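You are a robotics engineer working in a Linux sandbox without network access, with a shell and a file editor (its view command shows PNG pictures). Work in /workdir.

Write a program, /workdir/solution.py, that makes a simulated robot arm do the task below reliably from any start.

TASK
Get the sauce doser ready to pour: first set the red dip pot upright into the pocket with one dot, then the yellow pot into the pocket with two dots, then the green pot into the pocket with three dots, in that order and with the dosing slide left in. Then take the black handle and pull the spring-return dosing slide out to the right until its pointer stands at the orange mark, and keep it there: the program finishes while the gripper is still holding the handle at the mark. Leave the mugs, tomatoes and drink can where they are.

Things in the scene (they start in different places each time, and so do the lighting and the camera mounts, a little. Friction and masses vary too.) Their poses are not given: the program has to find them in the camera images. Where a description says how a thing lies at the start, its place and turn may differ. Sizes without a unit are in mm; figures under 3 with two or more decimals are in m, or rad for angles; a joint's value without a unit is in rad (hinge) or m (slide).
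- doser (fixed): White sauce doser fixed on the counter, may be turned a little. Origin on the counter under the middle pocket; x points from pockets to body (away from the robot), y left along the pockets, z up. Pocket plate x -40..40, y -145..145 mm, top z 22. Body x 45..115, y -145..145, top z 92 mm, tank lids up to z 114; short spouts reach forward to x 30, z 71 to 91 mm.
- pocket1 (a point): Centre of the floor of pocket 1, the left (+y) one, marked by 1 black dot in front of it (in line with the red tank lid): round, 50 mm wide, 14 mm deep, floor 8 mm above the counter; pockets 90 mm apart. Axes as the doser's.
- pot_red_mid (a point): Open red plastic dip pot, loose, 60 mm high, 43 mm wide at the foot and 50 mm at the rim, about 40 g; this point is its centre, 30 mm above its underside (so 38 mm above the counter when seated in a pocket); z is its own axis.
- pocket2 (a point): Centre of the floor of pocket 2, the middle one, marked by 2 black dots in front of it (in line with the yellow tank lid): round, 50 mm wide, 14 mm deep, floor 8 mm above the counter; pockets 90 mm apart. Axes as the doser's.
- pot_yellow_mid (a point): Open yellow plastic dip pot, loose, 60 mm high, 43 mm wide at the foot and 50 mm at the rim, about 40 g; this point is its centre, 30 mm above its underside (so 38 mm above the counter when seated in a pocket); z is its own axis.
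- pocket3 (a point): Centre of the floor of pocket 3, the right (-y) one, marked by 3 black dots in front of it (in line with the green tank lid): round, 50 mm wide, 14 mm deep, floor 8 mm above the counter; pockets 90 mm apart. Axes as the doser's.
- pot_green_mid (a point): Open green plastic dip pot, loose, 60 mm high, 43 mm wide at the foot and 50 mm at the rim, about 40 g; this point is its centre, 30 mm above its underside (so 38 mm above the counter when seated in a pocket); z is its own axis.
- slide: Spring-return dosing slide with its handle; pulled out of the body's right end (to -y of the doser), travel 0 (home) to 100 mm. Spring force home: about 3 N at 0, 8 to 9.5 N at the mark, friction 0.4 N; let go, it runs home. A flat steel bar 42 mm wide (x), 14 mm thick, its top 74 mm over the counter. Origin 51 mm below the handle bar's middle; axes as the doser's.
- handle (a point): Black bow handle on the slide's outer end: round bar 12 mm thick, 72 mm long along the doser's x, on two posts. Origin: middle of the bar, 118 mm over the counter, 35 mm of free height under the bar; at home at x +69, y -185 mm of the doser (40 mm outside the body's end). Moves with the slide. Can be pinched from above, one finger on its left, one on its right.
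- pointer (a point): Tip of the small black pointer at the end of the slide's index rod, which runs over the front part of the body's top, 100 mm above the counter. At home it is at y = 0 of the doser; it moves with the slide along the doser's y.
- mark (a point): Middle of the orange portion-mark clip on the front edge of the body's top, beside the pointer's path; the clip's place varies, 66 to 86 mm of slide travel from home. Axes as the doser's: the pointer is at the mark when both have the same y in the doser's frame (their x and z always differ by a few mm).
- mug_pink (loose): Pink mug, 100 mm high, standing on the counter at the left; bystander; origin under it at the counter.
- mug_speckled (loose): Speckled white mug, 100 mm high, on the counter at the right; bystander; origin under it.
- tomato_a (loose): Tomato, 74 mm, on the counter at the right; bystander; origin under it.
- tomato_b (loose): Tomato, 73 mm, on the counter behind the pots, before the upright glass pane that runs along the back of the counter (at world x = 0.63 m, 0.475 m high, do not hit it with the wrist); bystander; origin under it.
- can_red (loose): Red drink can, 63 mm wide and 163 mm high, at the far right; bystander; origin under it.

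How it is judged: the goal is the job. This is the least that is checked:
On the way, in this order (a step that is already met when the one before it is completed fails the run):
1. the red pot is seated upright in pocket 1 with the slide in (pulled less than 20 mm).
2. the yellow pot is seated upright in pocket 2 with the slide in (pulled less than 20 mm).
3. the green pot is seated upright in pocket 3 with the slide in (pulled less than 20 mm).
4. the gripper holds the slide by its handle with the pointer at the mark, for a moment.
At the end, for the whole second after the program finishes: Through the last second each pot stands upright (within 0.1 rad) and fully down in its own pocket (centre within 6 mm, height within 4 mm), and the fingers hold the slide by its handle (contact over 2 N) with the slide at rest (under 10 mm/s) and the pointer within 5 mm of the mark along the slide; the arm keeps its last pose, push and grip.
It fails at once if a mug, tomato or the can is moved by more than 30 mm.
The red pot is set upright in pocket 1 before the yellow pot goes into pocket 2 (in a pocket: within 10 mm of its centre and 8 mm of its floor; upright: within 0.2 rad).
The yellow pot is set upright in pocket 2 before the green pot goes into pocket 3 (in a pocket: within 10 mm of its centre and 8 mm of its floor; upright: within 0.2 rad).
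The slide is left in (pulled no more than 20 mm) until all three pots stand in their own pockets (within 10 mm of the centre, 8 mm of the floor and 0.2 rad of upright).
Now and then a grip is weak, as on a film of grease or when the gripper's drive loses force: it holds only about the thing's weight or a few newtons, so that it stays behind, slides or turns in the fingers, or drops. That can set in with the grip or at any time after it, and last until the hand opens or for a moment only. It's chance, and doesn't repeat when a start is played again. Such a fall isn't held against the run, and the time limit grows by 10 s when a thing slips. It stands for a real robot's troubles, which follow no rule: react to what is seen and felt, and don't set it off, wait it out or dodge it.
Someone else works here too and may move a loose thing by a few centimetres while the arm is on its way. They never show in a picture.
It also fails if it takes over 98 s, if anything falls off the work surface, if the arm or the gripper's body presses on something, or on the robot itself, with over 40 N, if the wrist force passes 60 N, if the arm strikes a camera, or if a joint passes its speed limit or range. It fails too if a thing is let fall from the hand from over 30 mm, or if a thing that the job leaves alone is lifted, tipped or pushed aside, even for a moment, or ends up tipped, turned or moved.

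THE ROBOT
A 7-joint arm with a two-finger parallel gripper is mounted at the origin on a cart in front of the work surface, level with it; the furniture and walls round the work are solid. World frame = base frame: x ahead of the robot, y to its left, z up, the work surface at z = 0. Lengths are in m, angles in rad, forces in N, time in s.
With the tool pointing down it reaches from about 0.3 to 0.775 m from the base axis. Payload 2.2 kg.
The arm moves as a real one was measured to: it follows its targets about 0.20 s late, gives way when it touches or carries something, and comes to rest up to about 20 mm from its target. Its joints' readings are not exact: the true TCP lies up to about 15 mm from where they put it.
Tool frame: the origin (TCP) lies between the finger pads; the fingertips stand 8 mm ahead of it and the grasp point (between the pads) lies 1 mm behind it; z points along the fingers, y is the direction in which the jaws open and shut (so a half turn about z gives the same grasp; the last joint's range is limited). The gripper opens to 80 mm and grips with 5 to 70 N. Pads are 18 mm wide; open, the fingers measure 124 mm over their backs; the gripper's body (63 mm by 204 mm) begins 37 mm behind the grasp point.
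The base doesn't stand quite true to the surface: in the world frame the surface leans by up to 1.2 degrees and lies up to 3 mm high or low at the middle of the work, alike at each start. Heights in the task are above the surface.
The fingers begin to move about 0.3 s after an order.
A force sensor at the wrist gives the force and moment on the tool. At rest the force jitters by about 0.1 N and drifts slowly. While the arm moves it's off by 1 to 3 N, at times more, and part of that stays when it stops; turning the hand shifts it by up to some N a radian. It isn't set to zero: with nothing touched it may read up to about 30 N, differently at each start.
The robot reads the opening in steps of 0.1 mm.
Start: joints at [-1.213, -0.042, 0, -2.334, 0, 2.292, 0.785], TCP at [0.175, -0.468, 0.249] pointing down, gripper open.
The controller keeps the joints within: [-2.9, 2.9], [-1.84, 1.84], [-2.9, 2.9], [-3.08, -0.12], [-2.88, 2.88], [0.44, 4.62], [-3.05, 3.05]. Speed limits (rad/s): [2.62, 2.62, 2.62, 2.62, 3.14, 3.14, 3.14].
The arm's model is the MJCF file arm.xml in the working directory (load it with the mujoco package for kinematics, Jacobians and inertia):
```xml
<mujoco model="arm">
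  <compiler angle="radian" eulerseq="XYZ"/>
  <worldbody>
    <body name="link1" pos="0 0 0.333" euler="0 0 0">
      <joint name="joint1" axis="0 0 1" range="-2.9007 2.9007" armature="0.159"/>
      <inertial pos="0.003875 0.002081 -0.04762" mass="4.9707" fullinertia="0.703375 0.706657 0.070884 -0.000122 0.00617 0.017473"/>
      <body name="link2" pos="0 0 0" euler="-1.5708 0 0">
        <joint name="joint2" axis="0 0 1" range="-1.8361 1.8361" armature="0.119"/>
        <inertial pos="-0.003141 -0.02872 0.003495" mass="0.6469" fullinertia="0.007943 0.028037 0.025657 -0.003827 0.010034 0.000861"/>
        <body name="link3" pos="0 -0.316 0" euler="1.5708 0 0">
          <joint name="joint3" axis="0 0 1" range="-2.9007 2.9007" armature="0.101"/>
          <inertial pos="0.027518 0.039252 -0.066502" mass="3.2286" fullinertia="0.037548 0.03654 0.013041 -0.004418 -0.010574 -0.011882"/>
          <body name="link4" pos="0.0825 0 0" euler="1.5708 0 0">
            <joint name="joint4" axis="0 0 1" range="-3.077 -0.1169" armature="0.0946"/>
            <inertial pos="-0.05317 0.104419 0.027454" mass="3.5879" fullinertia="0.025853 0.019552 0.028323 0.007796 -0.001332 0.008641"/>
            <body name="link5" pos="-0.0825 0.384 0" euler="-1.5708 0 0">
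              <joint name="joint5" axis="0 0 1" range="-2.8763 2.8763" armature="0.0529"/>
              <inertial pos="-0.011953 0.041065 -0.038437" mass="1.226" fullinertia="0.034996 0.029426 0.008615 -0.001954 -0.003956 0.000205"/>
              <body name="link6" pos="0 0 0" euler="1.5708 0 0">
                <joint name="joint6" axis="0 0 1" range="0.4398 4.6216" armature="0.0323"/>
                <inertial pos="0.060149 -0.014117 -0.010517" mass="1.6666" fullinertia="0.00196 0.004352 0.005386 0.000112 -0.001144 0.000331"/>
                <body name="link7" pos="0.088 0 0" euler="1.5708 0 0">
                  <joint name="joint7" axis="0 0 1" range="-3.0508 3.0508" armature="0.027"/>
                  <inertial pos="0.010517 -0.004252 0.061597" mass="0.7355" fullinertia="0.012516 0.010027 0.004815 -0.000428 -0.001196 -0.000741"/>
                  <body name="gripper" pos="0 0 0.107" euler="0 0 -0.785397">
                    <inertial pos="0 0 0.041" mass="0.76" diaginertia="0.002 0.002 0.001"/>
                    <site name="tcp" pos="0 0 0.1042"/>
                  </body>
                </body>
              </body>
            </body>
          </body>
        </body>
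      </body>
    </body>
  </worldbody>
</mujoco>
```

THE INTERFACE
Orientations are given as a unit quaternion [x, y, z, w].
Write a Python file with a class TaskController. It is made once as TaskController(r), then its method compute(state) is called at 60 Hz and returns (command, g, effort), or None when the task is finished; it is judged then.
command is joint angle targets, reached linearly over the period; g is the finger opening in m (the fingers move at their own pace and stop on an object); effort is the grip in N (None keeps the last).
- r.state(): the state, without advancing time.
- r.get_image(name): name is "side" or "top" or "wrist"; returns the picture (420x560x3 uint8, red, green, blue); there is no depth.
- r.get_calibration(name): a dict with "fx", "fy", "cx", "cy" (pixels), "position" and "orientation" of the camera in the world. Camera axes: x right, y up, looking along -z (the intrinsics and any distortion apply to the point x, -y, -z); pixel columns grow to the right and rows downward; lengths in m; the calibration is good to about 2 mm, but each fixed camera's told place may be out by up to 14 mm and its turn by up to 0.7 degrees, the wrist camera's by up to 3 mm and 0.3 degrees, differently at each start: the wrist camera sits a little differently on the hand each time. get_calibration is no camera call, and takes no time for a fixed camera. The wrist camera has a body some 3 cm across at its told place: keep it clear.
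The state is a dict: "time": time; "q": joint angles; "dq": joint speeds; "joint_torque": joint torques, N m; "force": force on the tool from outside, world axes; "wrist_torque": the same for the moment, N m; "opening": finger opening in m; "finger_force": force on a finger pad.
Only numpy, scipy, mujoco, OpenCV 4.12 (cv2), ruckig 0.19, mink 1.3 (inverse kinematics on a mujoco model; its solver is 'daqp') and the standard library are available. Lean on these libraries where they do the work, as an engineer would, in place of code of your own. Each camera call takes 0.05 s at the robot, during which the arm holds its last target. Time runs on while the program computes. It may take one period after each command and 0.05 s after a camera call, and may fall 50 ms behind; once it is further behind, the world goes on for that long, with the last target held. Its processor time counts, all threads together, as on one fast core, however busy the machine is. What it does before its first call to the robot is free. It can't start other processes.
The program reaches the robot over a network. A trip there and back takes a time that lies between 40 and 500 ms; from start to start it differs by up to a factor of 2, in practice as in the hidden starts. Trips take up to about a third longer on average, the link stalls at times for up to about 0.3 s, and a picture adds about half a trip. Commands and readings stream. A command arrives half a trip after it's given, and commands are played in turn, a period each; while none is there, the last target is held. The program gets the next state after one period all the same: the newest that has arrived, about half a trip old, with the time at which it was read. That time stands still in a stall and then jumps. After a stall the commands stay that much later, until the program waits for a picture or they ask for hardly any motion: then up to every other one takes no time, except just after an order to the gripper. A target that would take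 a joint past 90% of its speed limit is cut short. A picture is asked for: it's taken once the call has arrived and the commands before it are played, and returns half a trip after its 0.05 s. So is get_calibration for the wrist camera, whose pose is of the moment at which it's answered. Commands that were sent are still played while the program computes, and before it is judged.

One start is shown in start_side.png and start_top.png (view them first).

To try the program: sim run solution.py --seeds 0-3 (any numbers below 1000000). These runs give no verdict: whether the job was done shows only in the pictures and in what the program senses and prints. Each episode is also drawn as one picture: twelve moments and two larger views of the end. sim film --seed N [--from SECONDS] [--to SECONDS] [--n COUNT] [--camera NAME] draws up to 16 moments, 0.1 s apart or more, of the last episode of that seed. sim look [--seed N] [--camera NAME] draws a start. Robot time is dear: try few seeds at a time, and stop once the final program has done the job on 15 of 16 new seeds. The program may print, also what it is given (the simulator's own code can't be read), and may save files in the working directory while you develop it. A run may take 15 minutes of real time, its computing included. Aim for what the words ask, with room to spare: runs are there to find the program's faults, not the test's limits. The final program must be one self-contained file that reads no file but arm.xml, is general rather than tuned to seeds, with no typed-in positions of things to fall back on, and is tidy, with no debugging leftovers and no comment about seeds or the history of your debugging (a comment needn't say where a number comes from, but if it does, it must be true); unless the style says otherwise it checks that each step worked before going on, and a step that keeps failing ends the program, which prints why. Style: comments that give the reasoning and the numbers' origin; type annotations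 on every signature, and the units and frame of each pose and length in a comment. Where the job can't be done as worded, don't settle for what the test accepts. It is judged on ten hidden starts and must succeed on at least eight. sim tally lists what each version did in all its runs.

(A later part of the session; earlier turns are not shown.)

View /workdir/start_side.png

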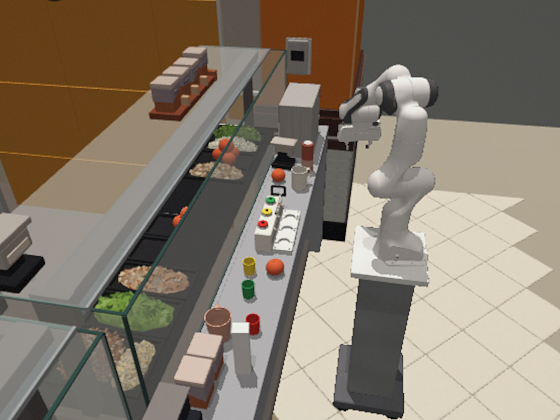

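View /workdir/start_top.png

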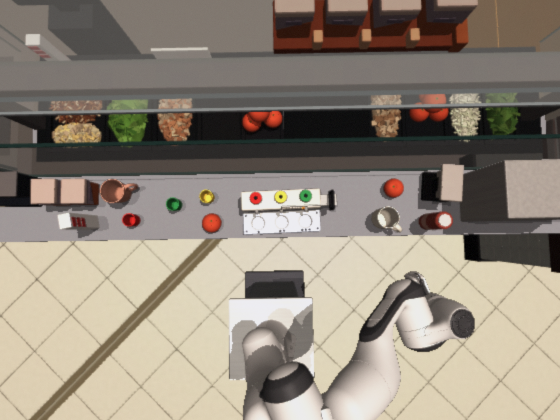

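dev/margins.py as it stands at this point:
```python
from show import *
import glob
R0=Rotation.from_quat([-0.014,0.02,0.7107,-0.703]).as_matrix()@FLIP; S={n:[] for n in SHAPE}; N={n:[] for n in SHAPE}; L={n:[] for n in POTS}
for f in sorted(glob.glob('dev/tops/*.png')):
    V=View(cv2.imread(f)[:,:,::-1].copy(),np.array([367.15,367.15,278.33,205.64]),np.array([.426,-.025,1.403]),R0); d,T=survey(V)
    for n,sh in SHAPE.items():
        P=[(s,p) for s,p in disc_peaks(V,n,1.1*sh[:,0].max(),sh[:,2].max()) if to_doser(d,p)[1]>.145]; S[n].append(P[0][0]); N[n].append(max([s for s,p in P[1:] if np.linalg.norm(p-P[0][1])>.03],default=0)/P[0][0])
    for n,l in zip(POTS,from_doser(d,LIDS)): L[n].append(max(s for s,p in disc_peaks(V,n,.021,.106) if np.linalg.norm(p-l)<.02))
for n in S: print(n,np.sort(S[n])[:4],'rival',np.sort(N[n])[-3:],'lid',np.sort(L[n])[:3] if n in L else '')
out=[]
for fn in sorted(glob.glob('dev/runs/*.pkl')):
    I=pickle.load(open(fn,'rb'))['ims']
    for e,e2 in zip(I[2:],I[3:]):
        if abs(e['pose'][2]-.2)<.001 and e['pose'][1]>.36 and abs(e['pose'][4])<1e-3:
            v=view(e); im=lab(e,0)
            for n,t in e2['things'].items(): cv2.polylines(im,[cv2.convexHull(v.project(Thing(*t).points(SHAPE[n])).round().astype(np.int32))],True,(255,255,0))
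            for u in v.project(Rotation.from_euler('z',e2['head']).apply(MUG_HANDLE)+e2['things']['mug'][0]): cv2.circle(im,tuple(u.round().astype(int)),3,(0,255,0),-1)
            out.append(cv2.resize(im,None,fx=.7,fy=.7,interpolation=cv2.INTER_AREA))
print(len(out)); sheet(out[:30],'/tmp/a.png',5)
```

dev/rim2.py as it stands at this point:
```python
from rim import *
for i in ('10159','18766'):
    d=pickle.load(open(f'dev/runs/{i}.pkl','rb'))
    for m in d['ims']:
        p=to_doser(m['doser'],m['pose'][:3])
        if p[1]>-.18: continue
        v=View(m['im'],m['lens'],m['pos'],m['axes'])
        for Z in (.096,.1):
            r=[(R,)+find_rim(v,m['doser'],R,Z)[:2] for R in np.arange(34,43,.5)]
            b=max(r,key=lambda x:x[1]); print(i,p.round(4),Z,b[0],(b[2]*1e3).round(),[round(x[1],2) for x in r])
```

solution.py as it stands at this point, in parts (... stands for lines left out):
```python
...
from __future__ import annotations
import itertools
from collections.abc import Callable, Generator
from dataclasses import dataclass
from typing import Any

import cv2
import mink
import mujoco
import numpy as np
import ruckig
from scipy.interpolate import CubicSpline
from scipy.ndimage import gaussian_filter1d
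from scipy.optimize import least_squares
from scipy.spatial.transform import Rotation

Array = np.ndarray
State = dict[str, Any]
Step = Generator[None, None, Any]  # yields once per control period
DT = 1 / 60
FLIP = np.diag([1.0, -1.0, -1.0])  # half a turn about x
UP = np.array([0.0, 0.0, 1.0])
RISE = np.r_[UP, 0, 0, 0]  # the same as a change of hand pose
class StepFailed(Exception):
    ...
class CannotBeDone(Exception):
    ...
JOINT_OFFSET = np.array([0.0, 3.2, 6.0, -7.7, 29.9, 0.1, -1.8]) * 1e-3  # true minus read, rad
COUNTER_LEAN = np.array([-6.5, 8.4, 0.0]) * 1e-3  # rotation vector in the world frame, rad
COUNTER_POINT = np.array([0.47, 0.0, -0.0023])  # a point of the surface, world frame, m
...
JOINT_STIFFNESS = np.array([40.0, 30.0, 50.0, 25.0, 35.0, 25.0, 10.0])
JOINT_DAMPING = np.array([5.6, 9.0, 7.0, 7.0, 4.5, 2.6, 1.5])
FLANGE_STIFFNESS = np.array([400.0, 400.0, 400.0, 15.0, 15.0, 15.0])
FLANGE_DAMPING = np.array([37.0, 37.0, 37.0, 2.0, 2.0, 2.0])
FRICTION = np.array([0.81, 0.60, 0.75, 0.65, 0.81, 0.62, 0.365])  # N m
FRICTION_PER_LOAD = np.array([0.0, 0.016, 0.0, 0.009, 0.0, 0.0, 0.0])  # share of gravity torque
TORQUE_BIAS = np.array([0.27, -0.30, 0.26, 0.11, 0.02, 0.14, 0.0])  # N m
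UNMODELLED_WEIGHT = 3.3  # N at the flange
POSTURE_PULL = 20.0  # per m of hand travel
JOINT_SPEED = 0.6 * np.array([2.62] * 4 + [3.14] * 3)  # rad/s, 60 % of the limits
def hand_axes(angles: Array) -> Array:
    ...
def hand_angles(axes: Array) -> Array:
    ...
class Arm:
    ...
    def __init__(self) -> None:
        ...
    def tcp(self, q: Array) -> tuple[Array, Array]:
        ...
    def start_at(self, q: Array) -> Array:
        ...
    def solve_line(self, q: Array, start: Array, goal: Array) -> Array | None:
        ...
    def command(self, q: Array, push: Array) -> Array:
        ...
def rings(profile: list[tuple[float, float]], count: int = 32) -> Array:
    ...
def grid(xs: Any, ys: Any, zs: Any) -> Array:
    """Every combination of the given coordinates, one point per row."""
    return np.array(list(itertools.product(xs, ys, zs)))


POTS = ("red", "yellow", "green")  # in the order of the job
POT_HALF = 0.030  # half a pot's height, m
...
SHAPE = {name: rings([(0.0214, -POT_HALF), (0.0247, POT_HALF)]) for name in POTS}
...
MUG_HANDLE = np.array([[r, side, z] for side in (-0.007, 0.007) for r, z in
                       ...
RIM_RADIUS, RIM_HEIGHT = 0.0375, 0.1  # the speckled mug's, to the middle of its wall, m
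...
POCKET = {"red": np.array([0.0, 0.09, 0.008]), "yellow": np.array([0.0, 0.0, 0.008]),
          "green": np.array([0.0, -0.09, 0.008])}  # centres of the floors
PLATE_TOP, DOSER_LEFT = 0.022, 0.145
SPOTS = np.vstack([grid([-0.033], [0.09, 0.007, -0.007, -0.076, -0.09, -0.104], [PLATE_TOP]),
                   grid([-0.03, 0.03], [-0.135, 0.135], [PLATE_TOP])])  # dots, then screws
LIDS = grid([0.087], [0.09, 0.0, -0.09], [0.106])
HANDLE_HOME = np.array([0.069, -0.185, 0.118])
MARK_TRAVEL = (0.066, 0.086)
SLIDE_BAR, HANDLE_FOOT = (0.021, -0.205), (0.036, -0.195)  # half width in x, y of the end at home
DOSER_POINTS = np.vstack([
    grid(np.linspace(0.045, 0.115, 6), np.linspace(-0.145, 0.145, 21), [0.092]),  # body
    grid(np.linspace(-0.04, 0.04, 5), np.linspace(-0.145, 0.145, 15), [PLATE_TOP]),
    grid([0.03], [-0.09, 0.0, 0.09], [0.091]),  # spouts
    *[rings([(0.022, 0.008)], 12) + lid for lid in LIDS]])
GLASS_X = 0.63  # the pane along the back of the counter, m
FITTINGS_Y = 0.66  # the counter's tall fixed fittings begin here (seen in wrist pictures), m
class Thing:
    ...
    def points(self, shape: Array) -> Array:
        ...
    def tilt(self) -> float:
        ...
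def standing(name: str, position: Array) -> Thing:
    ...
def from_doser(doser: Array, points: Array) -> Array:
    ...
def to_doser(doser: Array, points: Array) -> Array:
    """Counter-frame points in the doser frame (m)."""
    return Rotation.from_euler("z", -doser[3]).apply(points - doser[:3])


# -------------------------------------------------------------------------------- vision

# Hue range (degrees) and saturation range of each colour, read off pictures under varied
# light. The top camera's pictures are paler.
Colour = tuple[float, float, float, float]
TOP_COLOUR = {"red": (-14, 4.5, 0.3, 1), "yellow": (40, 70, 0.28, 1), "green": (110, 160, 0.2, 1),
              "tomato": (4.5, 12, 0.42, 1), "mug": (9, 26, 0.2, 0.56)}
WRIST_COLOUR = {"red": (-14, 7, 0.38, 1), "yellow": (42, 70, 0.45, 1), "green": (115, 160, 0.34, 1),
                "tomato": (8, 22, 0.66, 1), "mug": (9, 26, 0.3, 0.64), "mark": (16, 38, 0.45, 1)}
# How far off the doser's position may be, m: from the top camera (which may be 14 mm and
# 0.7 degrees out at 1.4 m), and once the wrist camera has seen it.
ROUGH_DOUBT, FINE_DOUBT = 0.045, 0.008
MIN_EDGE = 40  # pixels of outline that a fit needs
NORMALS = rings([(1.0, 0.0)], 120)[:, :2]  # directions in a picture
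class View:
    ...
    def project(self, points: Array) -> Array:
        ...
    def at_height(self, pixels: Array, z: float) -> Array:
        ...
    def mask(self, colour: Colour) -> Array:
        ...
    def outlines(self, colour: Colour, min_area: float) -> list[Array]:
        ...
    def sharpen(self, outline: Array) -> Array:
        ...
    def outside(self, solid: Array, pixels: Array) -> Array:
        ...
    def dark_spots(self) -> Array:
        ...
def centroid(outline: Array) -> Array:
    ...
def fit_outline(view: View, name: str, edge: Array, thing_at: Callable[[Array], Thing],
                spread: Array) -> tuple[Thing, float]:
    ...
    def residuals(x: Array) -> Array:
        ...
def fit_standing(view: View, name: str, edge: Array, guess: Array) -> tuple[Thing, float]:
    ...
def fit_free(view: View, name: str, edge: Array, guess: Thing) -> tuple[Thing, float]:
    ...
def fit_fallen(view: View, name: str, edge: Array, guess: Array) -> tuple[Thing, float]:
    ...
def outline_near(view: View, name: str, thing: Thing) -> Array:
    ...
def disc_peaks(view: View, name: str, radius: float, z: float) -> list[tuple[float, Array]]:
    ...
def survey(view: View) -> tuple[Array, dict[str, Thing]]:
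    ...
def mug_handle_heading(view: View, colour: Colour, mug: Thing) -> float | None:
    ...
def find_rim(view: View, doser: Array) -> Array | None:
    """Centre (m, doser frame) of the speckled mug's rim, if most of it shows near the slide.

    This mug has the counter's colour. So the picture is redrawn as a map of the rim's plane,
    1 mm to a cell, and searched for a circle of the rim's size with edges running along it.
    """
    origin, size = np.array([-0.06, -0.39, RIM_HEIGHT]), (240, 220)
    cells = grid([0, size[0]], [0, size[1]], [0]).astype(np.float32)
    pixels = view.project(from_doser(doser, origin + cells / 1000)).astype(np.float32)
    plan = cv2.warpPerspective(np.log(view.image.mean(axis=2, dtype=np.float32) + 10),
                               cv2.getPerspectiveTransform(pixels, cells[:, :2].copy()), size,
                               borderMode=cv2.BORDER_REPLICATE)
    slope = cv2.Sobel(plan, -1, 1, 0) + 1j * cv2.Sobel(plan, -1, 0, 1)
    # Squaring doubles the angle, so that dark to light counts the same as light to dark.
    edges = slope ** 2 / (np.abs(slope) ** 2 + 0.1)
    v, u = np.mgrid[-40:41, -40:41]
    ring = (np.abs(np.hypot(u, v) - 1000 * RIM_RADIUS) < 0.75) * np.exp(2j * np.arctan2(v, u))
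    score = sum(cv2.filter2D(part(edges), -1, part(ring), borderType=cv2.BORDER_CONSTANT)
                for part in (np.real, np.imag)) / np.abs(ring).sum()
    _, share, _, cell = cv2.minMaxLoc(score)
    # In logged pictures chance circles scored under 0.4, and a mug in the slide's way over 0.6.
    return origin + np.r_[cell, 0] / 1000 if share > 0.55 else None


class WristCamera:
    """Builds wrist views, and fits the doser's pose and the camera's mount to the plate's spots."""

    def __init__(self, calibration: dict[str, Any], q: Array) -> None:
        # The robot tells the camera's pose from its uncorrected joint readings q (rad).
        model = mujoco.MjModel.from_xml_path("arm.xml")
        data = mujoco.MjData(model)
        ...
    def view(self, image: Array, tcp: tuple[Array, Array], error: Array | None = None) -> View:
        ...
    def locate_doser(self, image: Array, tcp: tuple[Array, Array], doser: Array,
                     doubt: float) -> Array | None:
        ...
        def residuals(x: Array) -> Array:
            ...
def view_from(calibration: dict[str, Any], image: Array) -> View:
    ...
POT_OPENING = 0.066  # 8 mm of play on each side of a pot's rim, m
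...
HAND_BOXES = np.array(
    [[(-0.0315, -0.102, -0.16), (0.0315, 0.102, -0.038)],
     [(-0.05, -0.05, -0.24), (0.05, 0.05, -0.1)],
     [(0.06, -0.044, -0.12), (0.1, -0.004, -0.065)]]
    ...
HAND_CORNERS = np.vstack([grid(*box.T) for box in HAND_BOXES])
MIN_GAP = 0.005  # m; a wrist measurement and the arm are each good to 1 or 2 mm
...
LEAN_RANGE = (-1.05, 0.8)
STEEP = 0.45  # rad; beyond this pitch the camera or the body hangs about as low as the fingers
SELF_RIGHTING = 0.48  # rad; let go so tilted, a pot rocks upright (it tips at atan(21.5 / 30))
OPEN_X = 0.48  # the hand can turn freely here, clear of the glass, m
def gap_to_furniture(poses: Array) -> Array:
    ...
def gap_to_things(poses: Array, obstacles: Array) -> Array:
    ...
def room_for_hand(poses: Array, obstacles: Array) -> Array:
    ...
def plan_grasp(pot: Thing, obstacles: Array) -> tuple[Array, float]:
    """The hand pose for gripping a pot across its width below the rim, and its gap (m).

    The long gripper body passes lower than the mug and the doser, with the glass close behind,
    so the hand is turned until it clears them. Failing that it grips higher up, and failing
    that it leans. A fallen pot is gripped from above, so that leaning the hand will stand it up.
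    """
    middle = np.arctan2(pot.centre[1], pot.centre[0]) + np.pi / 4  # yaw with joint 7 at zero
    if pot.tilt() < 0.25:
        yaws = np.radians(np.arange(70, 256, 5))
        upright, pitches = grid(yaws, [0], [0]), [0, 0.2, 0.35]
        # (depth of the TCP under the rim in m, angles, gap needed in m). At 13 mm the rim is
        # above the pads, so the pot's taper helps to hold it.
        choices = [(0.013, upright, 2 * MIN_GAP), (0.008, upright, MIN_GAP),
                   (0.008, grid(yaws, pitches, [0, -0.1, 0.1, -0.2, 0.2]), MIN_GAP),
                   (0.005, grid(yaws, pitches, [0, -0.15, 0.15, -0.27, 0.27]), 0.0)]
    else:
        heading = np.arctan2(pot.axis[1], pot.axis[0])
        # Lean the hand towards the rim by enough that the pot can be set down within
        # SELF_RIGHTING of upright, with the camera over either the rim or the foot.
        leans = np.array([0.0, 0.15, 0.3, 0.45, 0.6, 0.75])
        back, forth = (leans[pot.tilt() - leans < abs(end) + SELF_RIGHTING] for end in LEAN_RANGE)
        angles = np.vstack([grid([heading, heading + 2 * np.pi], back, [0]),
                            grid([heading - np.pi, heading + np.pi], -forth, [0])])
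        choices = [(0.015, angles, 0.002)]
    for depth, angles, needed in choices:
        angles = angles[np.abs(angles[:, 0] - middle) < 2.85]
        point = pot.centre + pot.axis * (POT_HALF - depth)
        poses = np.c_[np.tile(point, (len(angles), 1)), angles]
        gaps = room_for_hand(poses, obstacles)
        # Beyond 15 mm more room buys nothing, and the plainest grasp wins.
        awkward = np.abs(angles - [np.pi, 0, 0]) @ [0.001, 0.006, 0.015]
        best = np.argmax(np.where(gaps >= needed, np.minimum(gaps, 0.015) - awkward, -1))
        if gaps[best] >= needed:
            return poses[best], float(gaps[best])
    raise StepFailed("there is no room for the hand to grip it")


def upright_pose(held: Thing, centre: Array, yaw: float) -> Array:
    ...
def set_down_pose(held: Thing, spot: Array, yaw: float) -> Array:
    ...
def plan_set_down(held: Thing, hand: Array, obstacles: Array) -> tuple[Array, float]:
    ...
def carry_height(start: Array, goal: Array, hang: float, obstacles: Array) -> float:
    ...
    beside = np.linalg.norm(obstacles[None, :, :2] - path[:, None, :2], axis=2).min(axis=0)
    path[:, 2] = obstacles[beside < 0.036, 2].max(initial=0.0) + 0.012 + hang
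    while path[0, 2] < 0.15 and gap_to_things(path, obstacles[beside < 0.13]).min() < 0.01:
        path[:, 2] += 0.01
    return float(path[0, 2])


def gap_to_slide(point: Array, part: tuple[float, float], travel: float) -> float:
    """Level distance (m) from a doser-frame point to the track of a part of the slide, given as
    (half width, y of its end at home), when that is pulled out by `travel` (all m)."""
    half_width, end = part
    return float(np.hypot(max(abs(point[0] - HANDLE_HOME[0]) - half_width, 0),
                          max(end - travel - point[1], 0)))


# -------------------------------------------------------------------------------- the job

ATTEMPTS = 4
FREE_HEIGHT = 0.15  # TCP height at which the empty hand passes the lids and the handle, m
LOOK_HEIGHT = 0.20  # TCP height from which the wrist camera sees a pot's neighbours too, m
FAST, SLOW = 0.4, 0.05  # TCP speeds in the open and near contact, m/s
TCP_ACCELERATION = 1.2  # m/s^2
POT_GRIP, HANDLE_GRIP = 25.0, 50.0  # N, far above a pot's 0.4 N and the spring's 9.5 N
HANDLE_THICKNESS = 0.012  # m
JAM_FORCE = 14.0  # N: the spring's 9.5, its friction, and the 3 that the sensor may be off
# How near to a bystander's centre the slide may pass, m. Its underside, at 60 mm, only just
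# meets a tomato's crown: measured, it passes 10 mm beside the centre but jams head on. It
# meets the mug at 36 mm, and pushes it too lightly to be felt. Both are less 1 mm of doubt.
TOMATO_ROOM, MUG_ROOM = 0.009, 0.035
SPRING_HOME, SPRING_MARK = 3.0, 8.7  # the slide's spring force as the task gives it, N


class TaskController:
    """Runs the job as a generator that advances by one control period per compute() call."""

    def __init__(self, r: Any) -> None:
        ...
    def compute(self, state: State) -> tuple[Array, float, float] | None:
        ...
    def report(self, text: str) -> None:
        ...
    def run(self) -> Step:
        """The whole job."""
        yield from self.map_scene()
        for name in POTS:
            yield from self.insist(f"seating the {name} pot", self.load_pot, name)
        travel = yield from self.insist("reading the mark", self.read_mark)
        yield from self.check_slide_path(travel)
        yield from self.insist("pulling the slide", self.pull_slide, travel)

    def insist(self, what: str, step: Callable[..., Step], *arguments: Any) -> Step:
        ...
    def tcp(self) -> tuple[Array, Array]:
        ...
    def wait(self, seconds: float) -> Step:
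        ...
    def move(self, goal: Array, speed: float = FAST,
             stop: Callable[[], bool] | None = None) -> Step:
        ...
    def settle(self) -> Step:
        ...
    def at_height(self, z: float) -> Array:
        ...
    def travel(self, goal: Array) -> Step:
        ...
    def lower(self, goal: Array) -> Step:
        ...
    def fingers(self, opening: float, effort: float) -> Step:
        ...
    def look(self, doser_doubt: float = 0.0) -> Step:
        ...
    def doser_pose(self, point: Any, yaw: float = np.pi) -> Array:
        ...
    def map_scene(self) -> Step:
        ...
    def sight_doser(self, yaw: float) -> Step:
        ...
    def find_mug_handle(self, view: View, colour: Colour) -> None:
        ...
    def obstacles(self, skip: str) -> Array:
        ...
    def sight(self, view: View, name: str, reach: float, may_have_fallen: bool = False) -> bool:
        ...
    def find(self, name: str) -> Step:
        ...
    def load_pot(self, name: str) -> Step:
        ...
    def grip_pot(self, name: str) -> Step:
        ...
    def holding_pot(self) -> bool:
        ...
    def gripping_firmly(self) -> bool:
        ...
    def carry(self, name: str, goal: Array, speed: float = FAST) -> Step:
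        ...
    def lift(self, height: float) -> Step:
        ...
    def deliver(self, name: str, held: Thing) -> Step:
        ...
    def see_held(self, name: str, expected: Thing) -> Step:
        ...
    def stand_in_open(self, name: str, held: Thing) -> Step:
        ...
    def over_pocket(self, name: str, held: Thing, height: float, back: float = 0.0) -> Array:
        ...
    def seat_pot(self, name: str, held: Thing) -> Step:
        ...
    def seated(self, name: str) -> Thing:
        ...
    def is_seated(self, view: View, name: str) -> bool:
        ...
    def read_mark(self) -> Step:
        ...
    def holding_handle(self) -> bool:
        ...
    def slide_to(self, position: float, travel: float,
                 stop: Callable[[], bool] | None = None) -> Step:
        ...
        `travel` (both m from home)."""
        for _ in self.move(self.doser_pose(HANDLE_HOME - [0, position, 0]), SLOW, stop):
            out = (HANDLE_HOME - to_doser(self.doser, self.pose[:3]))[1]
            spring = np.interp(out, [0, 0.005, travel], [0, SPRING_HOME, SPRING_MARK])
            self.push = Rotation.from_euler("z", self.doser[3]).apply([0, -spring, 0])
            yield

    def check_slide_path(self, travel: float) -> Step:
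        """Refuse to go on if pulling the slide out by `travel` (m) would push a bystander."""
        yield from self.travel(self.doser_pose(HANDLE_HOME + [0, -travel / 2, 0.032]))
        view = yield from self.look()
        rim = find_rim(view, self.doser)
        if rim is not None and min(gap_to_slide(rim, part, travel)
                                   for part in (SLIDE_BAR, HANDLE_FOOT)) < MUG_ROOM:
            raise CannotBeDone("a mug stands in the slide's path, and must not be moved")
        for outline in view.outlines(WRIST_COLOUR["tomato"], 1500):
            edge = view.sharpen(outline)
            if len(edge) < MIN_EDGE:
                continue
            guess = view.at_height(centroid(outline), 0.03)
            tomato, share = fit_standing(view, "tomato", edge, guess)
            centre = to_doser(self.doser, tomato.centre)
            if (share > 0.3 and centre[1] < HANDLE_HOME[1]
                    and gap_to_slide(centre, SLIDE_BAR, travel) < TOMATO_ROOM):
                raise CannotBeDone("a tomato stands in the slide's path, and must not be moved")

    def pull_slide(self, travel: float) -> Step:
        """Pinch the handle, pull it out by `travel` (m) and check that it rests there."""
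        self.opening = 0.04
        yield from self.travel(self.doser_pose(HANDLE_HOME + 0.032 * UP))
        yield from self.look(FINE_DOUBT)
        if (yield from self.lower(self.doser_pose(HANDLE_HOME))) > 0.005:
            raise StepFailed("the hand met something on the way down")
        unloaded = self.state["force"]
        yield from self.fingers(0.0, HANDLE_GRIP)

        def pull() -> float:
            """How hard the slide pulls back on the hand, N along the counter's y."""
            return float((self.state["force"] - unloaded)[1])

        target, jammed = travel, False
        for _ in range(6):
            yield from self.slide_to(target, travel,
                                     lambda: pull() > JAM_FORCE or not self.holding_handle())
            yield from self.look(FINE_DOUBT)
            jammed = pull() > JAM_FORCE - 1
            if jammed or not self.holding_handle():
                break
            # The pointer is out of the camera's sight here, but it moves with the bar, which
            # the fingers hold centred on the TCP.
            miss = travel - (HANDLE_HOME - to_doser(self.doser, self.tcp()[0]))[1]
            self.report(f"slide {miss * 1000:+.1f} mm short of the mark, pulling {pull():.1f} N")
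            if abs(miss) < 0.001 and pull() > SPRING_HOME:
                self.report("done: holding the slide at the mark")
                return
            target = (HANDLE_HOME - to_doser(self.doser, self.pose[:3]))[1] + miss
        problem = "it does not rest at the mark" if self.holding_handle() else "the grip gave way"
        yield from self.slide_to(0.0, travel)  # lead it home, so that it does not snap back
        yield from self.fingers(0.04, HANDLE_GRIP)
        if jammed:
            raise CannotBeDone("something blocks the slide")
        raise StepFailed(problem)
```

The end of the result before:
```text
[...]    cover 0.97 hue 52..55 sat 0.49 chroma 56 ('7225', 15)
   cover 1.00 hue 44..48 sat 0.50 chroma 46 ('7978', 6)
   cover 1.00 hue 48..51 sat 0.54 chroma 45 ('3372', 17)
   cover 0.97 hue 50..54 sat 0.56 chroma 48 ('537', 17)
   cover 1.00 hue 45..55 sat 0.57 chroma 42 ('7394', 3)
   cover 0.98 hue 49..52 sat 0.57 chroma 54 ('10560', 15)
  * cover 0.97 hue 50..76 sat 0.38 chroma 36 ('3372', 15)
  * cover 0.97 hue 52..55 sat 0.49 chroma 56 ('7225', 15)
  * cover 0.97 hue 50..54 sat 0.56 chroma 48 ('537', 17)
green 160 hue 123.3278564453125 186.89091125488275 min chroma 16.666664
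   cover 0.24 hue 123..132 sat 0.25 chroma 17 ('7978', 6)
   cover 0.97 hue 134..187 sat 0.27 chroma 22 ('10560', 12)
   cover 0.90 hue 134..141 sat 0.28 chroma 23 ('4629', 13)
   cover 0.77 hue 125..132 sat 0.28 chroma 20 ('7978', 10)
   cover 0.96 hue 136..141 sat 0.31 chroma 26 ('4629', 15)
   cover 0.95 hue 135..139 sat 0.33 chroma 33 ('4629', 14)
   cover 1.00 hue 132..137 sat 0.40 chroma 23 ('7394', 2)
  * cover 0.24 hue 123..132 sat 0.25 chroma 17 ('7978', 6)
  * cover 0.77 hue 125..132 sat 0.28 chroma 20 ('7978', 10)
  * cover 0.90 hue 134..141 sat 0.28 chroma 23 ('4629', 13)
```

```bash
cd /workdir && cat > dev/col2.py <<'E'
import pickle,numpy as np,sys,cv2,glob
sys.path.insert(0,'.')
import solution as S
new={'red':(-14,7,.32,1),'yellow':(41,70,.36,1),'green':(112,158,.16,1)}
L=[];N=0
for f in sorted(glob.glob('dev/runs/*.pkl')):
    d=pickle.load(open(f,'rb'))
    for k,m in enumerate(d['ims']):
        v=S.View(m['im'],m['lens'],m['pos'],m['axes']); N+=1
        for n in S.POTS:
            def filled(c):
                z=np.zeros((420,560),np.uint8); cv2.drawContours(z,[o.astype(np.int32) for o in v.outlines(c,150)],-1,1,-1); return z
            a,b=filled(S.WRIST_COLOUR[n]),filled(new[n]); extra=(b>0)&~(cv2.dilate(a,np.ones((3,3)))>0)
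            if extra.sum()>60:
                im=m['im'][...,::-1].copy(); im[extra]=(255,0,255); cv2.putText(im,f'{f[9:-4]}/{k} {n} {extra.sum()}',(5,30),0,.9,(0,255,255),2); L.append((extra.sum(),n,cv2.resize(im,(320,240),interpolation=cv2.INTER_AREA)))
print(N,{n:sum(l[1]==n for l in L) for n in S.POTS})
O=[]
for n in S.POTS:
    o=[l[2] for l in sorted(L,key=lambda l:-l[0]) if l[1]==n][:12]; O+=o+[np.zeros((240,320,3),np.uint8)]*(-len(o)%6)
cv2.imwrite('/tmp/c.png',np.vstack([np.hstack(O[i:i+6]) for i in range(0,len(O),6)]))
E
python dev/col2.py
```

View /tmp/c.png

```text
373 {'red': 4, 'yellow': 15, 'green': 68}
```

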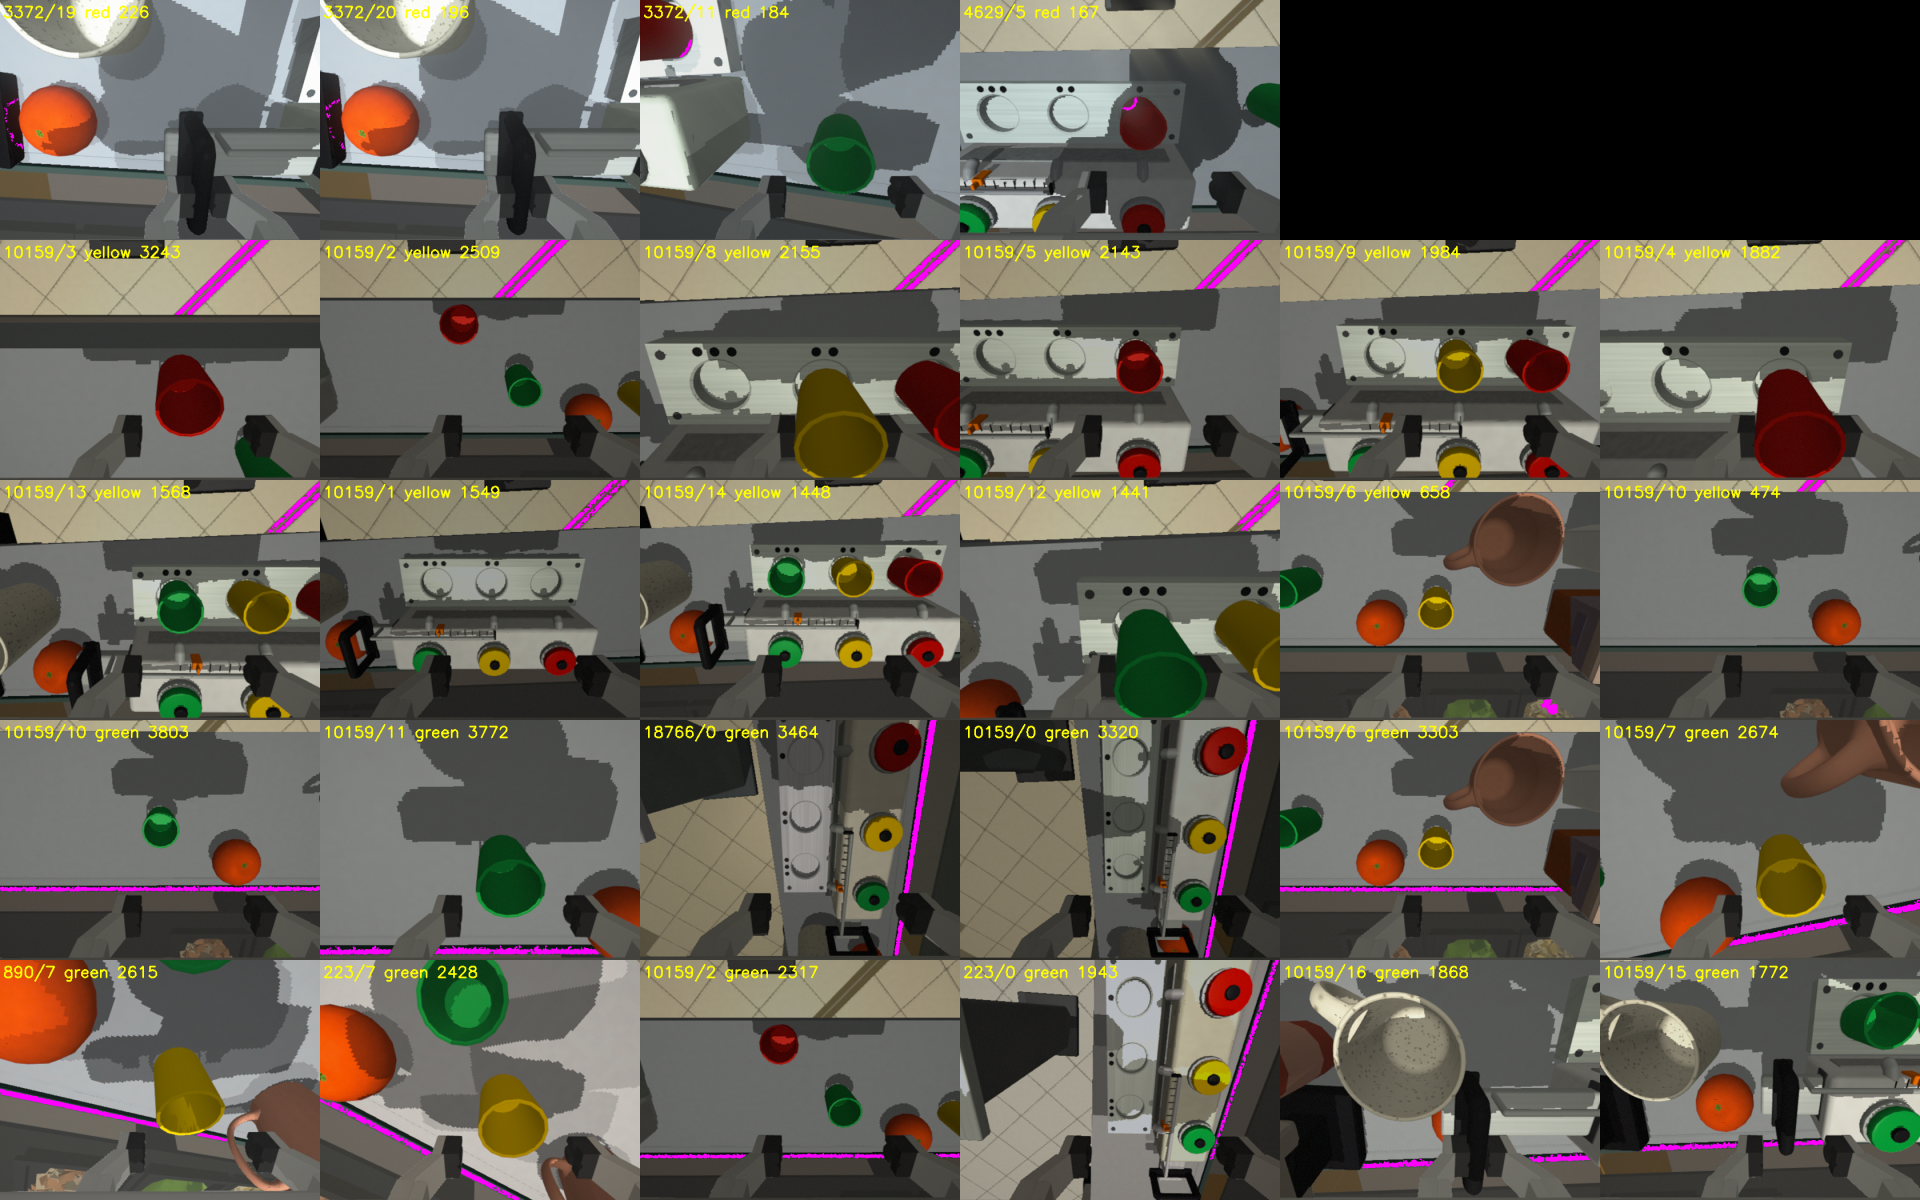

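```bash
cd /workdir && python - <<'E'
import pickle,numpy as np,sys,cv2,glob
sys.path.insert(0,'.')
import solution as S
for f in sorted(glob.glob('dev/runs/*.pkl')):
    d=pickle.load(open(f,'rb')); H=[];G=[];Y=[]
    for m in d['ims']:
        v=S.View(m['im'],m['lens'],m['pos'],m['axes']); hsv=cv2.cvtColor(m['im'].astype(np.float32),cv2.COLOR_RGB2HSV)
        H.append(hsv[cv2.erode(v.mask((100,170,.3,1)),np.ones((15,15)))>0][:,0])
        Y.append(hsv[cv2.erode(v.mask((36,70,.45,1)),np.ones((21,21)))>0][:,0])
    print(f[9:-4],np.percentile(np.concatenate(H),[.5,50,95,99.5]).round(),np.percentile(np.concatenate(Y),[.5,5,50]).round())
E
sed -i "s/^new=.*/new={'red':(-14,7,.32,1),'yellow':(42,70,.38,1),'green':(112,148,.17,1)}/" dev/col2.py; python dev/col2.py
```

View /tmp/c.png

```text
10159 [127. 136. 140. 142.] [46. 47. 48.]
10560 [129. 135. 139. 141.] [48. 49. 51.]
1163 [136. 142. 144. 145.] [34. 39. 51.]
16357 [126. 136. 141. 144.] [46. 48. 50.]
18766 [128. 137. 141. 143.] [46. 46. 48.]
1912 [129. 138. 142. 144.] [51. 52. 53.]
2189 [123. 132. 138. 140.] [46. 46. 50.]
223 [129. 136. 140. 142.] [45. 46. 47.]
2364 [130. 139. 143. 145.] [51. 52. 53.]
3362 [129. 138. 142. 144.] [47. 48. 50.]
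3372 [132. 139. 143. 145.] [48. 49. 51.]
3624 [136. 141. 143. 145.] [50. 50. 52.]
4629 [130. 138. 142. 144.] [48. 49. 51.]
537 [127. 137. 141. 144.] [48. 49. 50.]
6565 [134. 139. 142. 144.] [47. 47. 48.]
6627 [132. 137. 141. 142.] [47. 48. 49.]
711 [126. 139. 143. 145.] [48. 49. 50.]
7225 [132. 138. 142. 144.] [51. 52. 53.]
7394 [125. 136. 141. 143.] [44. 46. 49.]
7978 [120. 131. 139. 141.] [43. 47. 49.]
8086 [135. 140. 143. 144.] [50. 51. 52.]
890 [130. 138. 141. 143.] [47. 48. 50.]
373 {'red': 4, 'yellow': 11, 'green': 10}
```

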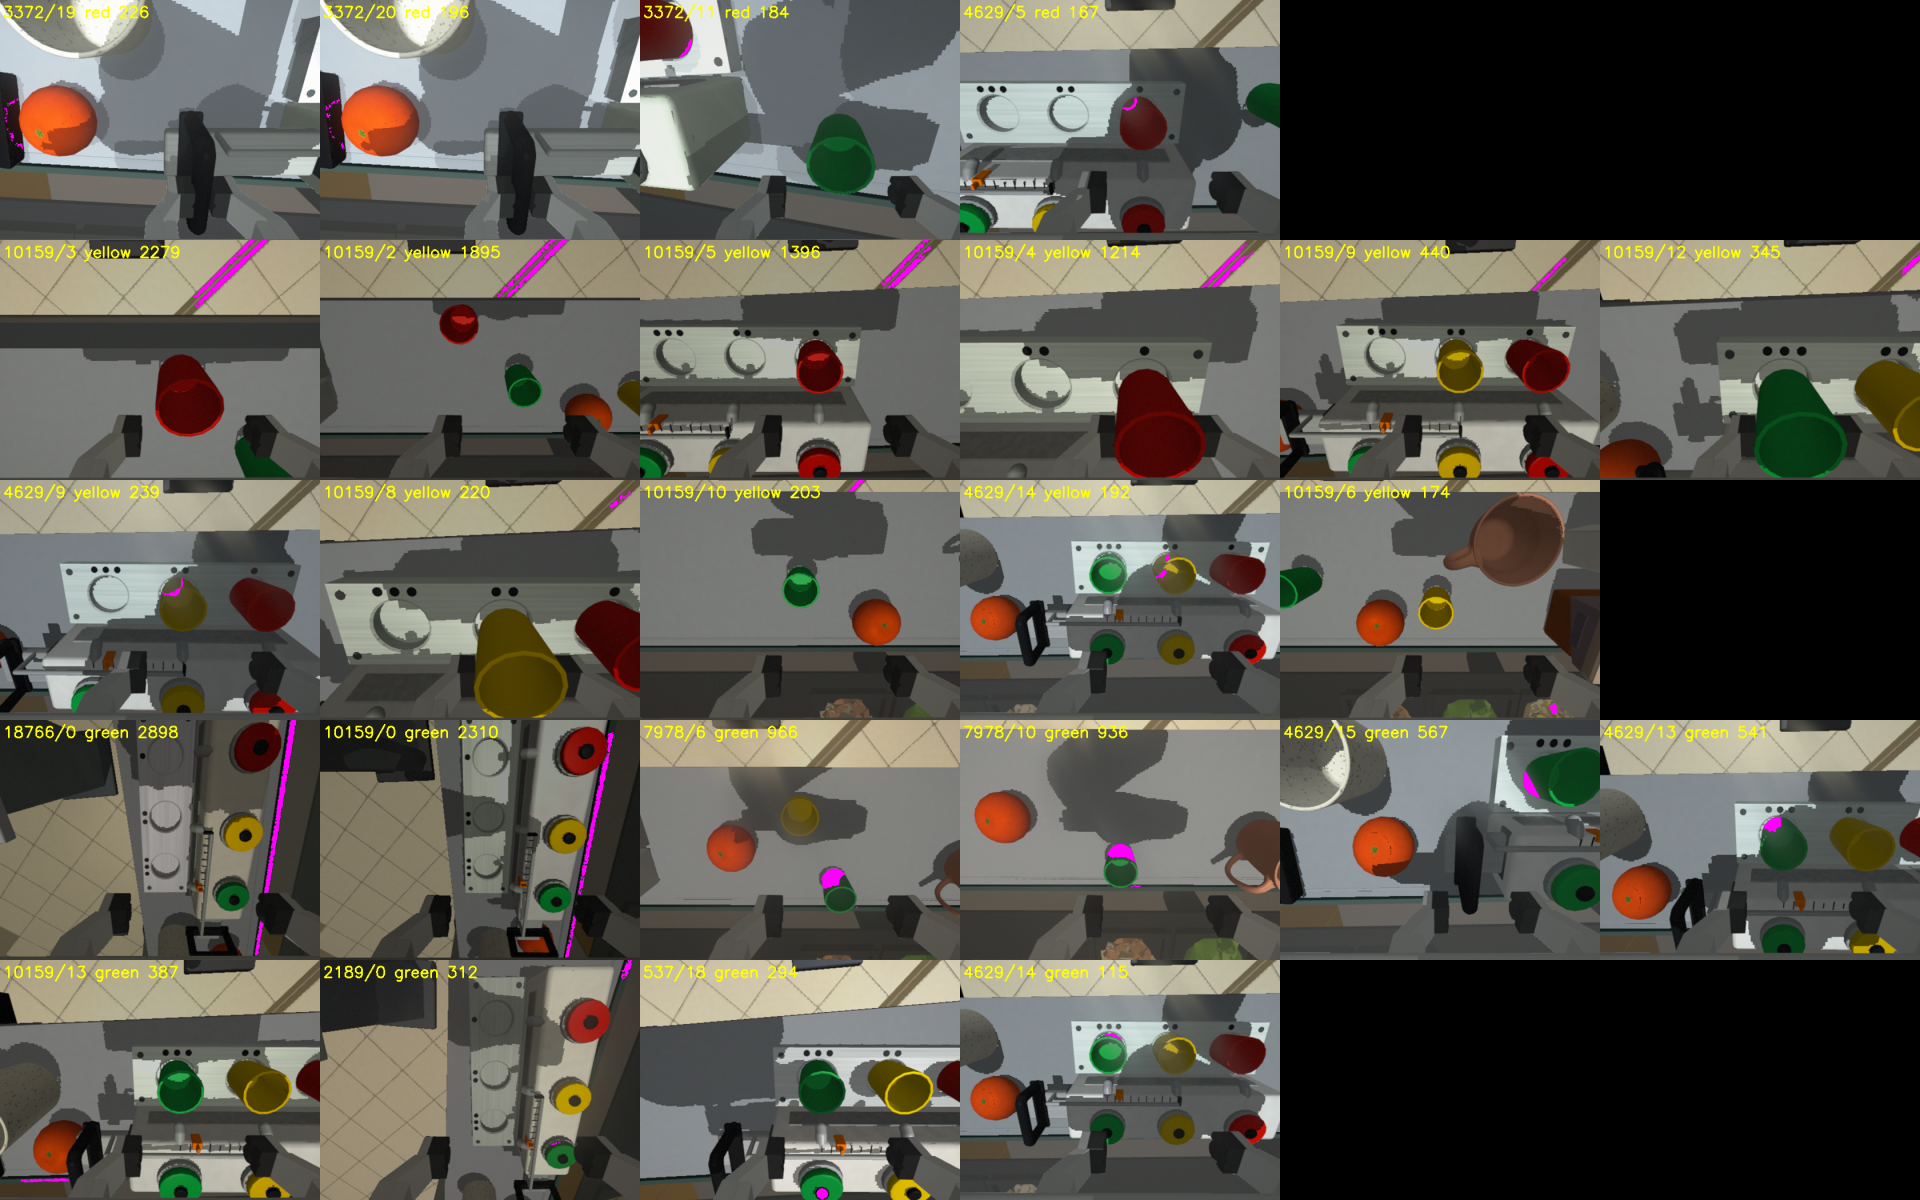

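```bash
cd /workdir && cp solution.py dev/v14.py && python - <<'E'
s=open('solution.py').read()
def rep(a,b):
    global s
    assert s.count(a)==1,a
    s=s.replace(a,b)
rep('''# light. The top camera's pictures are paler.''','''# light. The top camera's pictures are paler. Glare fades the dark green pot most, so its
# saturation may be low, and its hue must then stop short of the glass pane's edge.''')
rep('''WRIST_COLOUR = {"red": (-14, 7, 0.38, 1), "yellow": (42, 70, 0.45, 1), "green": (115, 160, 0.34, 1),''',
    '''WRIST_COLOUR = {"red": (-14, 7, 0.32, 1), "yellow": (42, 70, 0.4, 1), "green": (112, 148, 0.17, 1),''')
rep("return np.array(list(itertools.product(xs, ys, zs)))","return np.array(list(itertools.product(xs, ys, zs))).reshape(-1, 3)")
rep('''        point = pot.centre + pot.axis * (POT_HALF - depth)
''','''        if len(angles) == 0:
            raise StepFailed("the hand cannot lean far enough to stand it up")
        point = pot.centre + pot.axis * (POT_HALF - depth)
''')
a=s.index("    _, share, _, cell = cv2.minMaxLoc(score)"); b=s.index("class WristCamera:")
s=s[:a]+'''    # In logged pictures chance circles scored under 0.4, and a mug in the slide's way over 0.6.
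    if score.max() < 0.55:
        return None
    # The wall's two edges make the peak flat, so take its middle.
    score = cv2.GaussianBlur(score, (0, 0), 1.5)
    row, column = center_of_mass(np.maximum(score - 0.85 * score.max(), 0))
    return origin + np.array([column, row, 0]) / 1000


'''+s[b:]
rep("from scipy.ndimage import gaussian_filter1d","from scipy.ndimage import center_of_mass, gaussian_filter1d")
a=s.index("def gap_to_slide("); b=s.index("# -------------------------------------------------------------------------------- the job")
s=s[:a]+'''def free_travel(centre: Array, room: tuple[float, float], part: tuple[float, float]) -> float:
    """How far (m) the slide can come out before a part of it meets a thing.

    The thing is at `centre` (doser frame) and needs `room` (sideways, ahead of the slide) round
    it; the part is (half width, y of its end at home); all in m.
    """
    half_width, end = part
    beside = max(abs(centre[0] - HANDLE_HOME[0]) - half_width, 0) / room[0]
    if beside >= 1 or centre[1] > HANDLE_HOME[1]:
        return np.inf
    return float(end - centre[1] - room[1] * np.sqrt(1 - beside ** 2))


'''+s[b:]
a=s.index("# How near to a bystander's centre"); b=s.index("SPRING_HOME, SPRING_MARK =")
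s=s[:a]+'''# How near to a bystander's centre the slide can come (sideways, head on), m. The slide's
# underside, at 60 mm, only just meets a tomato's crown. Measured: it meets a tomato 14.5 mm
# ahead but passes one 10 mm to its side, and meets the mug at 36.5 mm, too lightly to be felt.
# The sideways figures are a little less, so that a doubtful graze is no reason to give up.
TOMATO_ROOM, MUG_ROOM = (0.009, 0.0145), (0.035, 0.0365)
MARK_PLAY = 0.003  # m; so far from the middle, the pointer still stands at the 10 mm wide clip
'''+s[b:]
a=s.index('    def check_slide_path('); b=s.index('    def pull_slide(')
s=s[:a]+'''    def plan_pull(self, mark: float) -> Step:
        """Return a travel (m) that puts the pointer at the mark, whose middle is at `mark` (m),
        without the slide pushing the mug or the tomato that stand beyond its end."""
        yield from self.travel(self.doser_pose(HANDLE_HOME + [0, -mark / 2, 0.032]))
        view = yield from self.look()
        limits = [(mark, "the mark")]
        rim = find_rim(view, self.doser)
        if rim is not None:
            limits += [(free_travel(rim, MUG_ROOM, part), "a mug")
                       for part in (SLIDE_BAR, HANDLE_FOOT)]
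        for outline in view.outlines(WRIST_COLOUR["tomato"], 1500):
            edge = view.sharpen(outline)
            if len(edge) < MIN_EDGE:
                continue
            guess = view.at_height(centroid(outline), 0.03)
            tomato, share = fit_standing(view, "tomato", edge, guess)
            if share > 0.3:
                centre = to_doser(self.doser, tomato.centre)
                limits.append((free_travel(centre, TOMATO_ROOM, SLIDE_BAR), "a tomato"))
        travel, what = min(limits)
        if travel < mark - MARK_PLAY:
            raise CannotBeDone(f"{what}, which must not be moved, blocks the slide "
                               f"{(mark - travel) * 1000:.1f} mm before the mark")
        self.report(f"the slide is free for {travel * 1000:.1f} mm, up to {what}")
        return travel

'''+s[b:]
rep('''        travel = yield from self.insist("reading the mark", self.read_mark)
        yield from self.check_slide_path(travel)
''','''        mark = yield from self.insist("reading the mark", self.read_mark)
        travel = yield from self.plan_pull(mark)
''')
rep('''f"slide {miss * 1000:+.1f} mm short of the mark, pulling {pull():.1f} N"''','''f"slide at {(travel - miss) * 1000:.1f} mm, pulling {pull():.1f} N"''')
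open('solution.py','w').write(s)
E
awk 'length>100' solution.py
cat > dev/reg.py <<'E'
import pickle,numpy as np,sys,cv2,glob,importlib.util
sys.path.insert(0,'.'); sys.path.insert(0,'dev')
import solution as S, v14 as O
def ctl(M,m):
    c=M.TaskController.__new__(M.TaskController); c.doser=m['doser']; c.state=m['st']; c.things={n:M.Thing(*t) for n,t in m['things'].items()}; c.report=lambda t:None; return c
n=0;dmax=[]
for f in sorted(glob.glob('dev/runs/*.pkl')):
    for k,m in enumerate(pickle.load(open(f,'rb'))['ims']):
        if k<2 or 'things' not in m or m['st']['opening']<.06: continue
        for name in S.POTS:
            r=[]
            for M in (O,S):
                v=M.View(m['im'],m['lens'],m['pos'],m['axes']); c=ctl(M,m)
                if np.linalg.norm(c.things[name].centre[:2]-m['pose'][:2])>.12: break
                seat=c.is_seated(v,name); ok=False if seat else c.sight(v,name,.1,True); r.append((seat,ok,c.things[name]))
            if len(r)<2: continue
            n+=1; d=np.linalg.norm(r[0][2].centre-r[1][2].centre); dmax.append(d)
            if r[0][:2]!=r[1][:2] or d>.001: print(f,k,name,[(a,b,t.centre.round(3),round(t.tilt(),2)) for a,b,t in r])
print(n,np.percentile(dmax,[50,90,99])*1e3)
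for i,t in (('1163',.0845),('3624',.0666),('10159',.0739),('18766',.083),('8086',.07)):
    m=[m for m in pickle.load(open(f'dev/runs/{i}.pkl','rb'))['ims'] if S.to_doser(m['doser'],m['pose'][:3])[1]<-.18][0]
    c=S.find_rim(S.View(m['im'],m['lens'],m['pos'],m['axes']),m['doser']); print(i,t,c,c is not None and [S.free_travel(c,S.MUG_ROOM,p) for p in (S.SLIDE_BAR,S.HANDLE_FOOT)])
rng=np.random.default_rng(0); from collections import Counter; C=Counter()
for _ in range(300):
    a=rng.normal(size=3); a/=np.linalg.norm(a)
    try: S.plan_grasp(S.Thing(np.array([rng.uniform(.4,.6),rng.uniform(-.2,.5),.026]),a),S.DOSER_POINTS+[.5,-.1,0]); C['ok']+=1
    except S.StepFailed as e: C[str(e)]+=1
print(C)
E
python dev/reg.py
```

```text
dev/runs/10560.pkl 11 green [(False, True, array([0.575, 0.428, 0.03 ]), 0.0), (False, True, array([0.574, 0.427, 0.031]), 0.02)]
dev/runs/2189.pkl 4 red [(False, True, array([0.497, 0.246, 0.026]), 1.58), (False, True, array([0.497, 0.246, 0.028]), 1.58)]
dev/runs/6627.pkl 4 red [(False, True, array([0.514, 0.173, 0.023]), 1.55), (False, True, array([0.514, 0.173, 0.024]), 1.55)]
dev/runs/7225.pkl 3 yellow [(False, False, array([0.473, 0.284, 0.03 ]), 0.0), (False, True, array([0.473, 0.284, 0.03 ]), 0.0)]
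dev/runs/7978.pkl 10 green [(False, True, array([0.584, 0.344, 0.036]), 2.56), (False, True, array([0.571, 0.343, 0.03 ]), 0.0)]
290 [0.01312851 0.10067088 1.14218826]
1163 0.0845 [ 0.00933654 -0.3072437   0.1       ] [inf, 0.08535009218732313]
3624 0.0666 [ 0.04003382 -0.30465541  0.1       ] [0.06411341162122264, 0.07315541478053886]
10159 0.0739 [ 0.02305883 -0.29108534  0.1       ] [0.06047819372028001, 0.06108861132857267]
18766 0.083 [ 0.02253308 -0.2817237   0.1       ] [0.051685660485403184, 0.051894090198372975]
8086 0.07 None False
Counter({'there is no room for the hand to grip it': 127, 'ok': 118, 'the hand cannot lean far enough to stand it up': 55})
```

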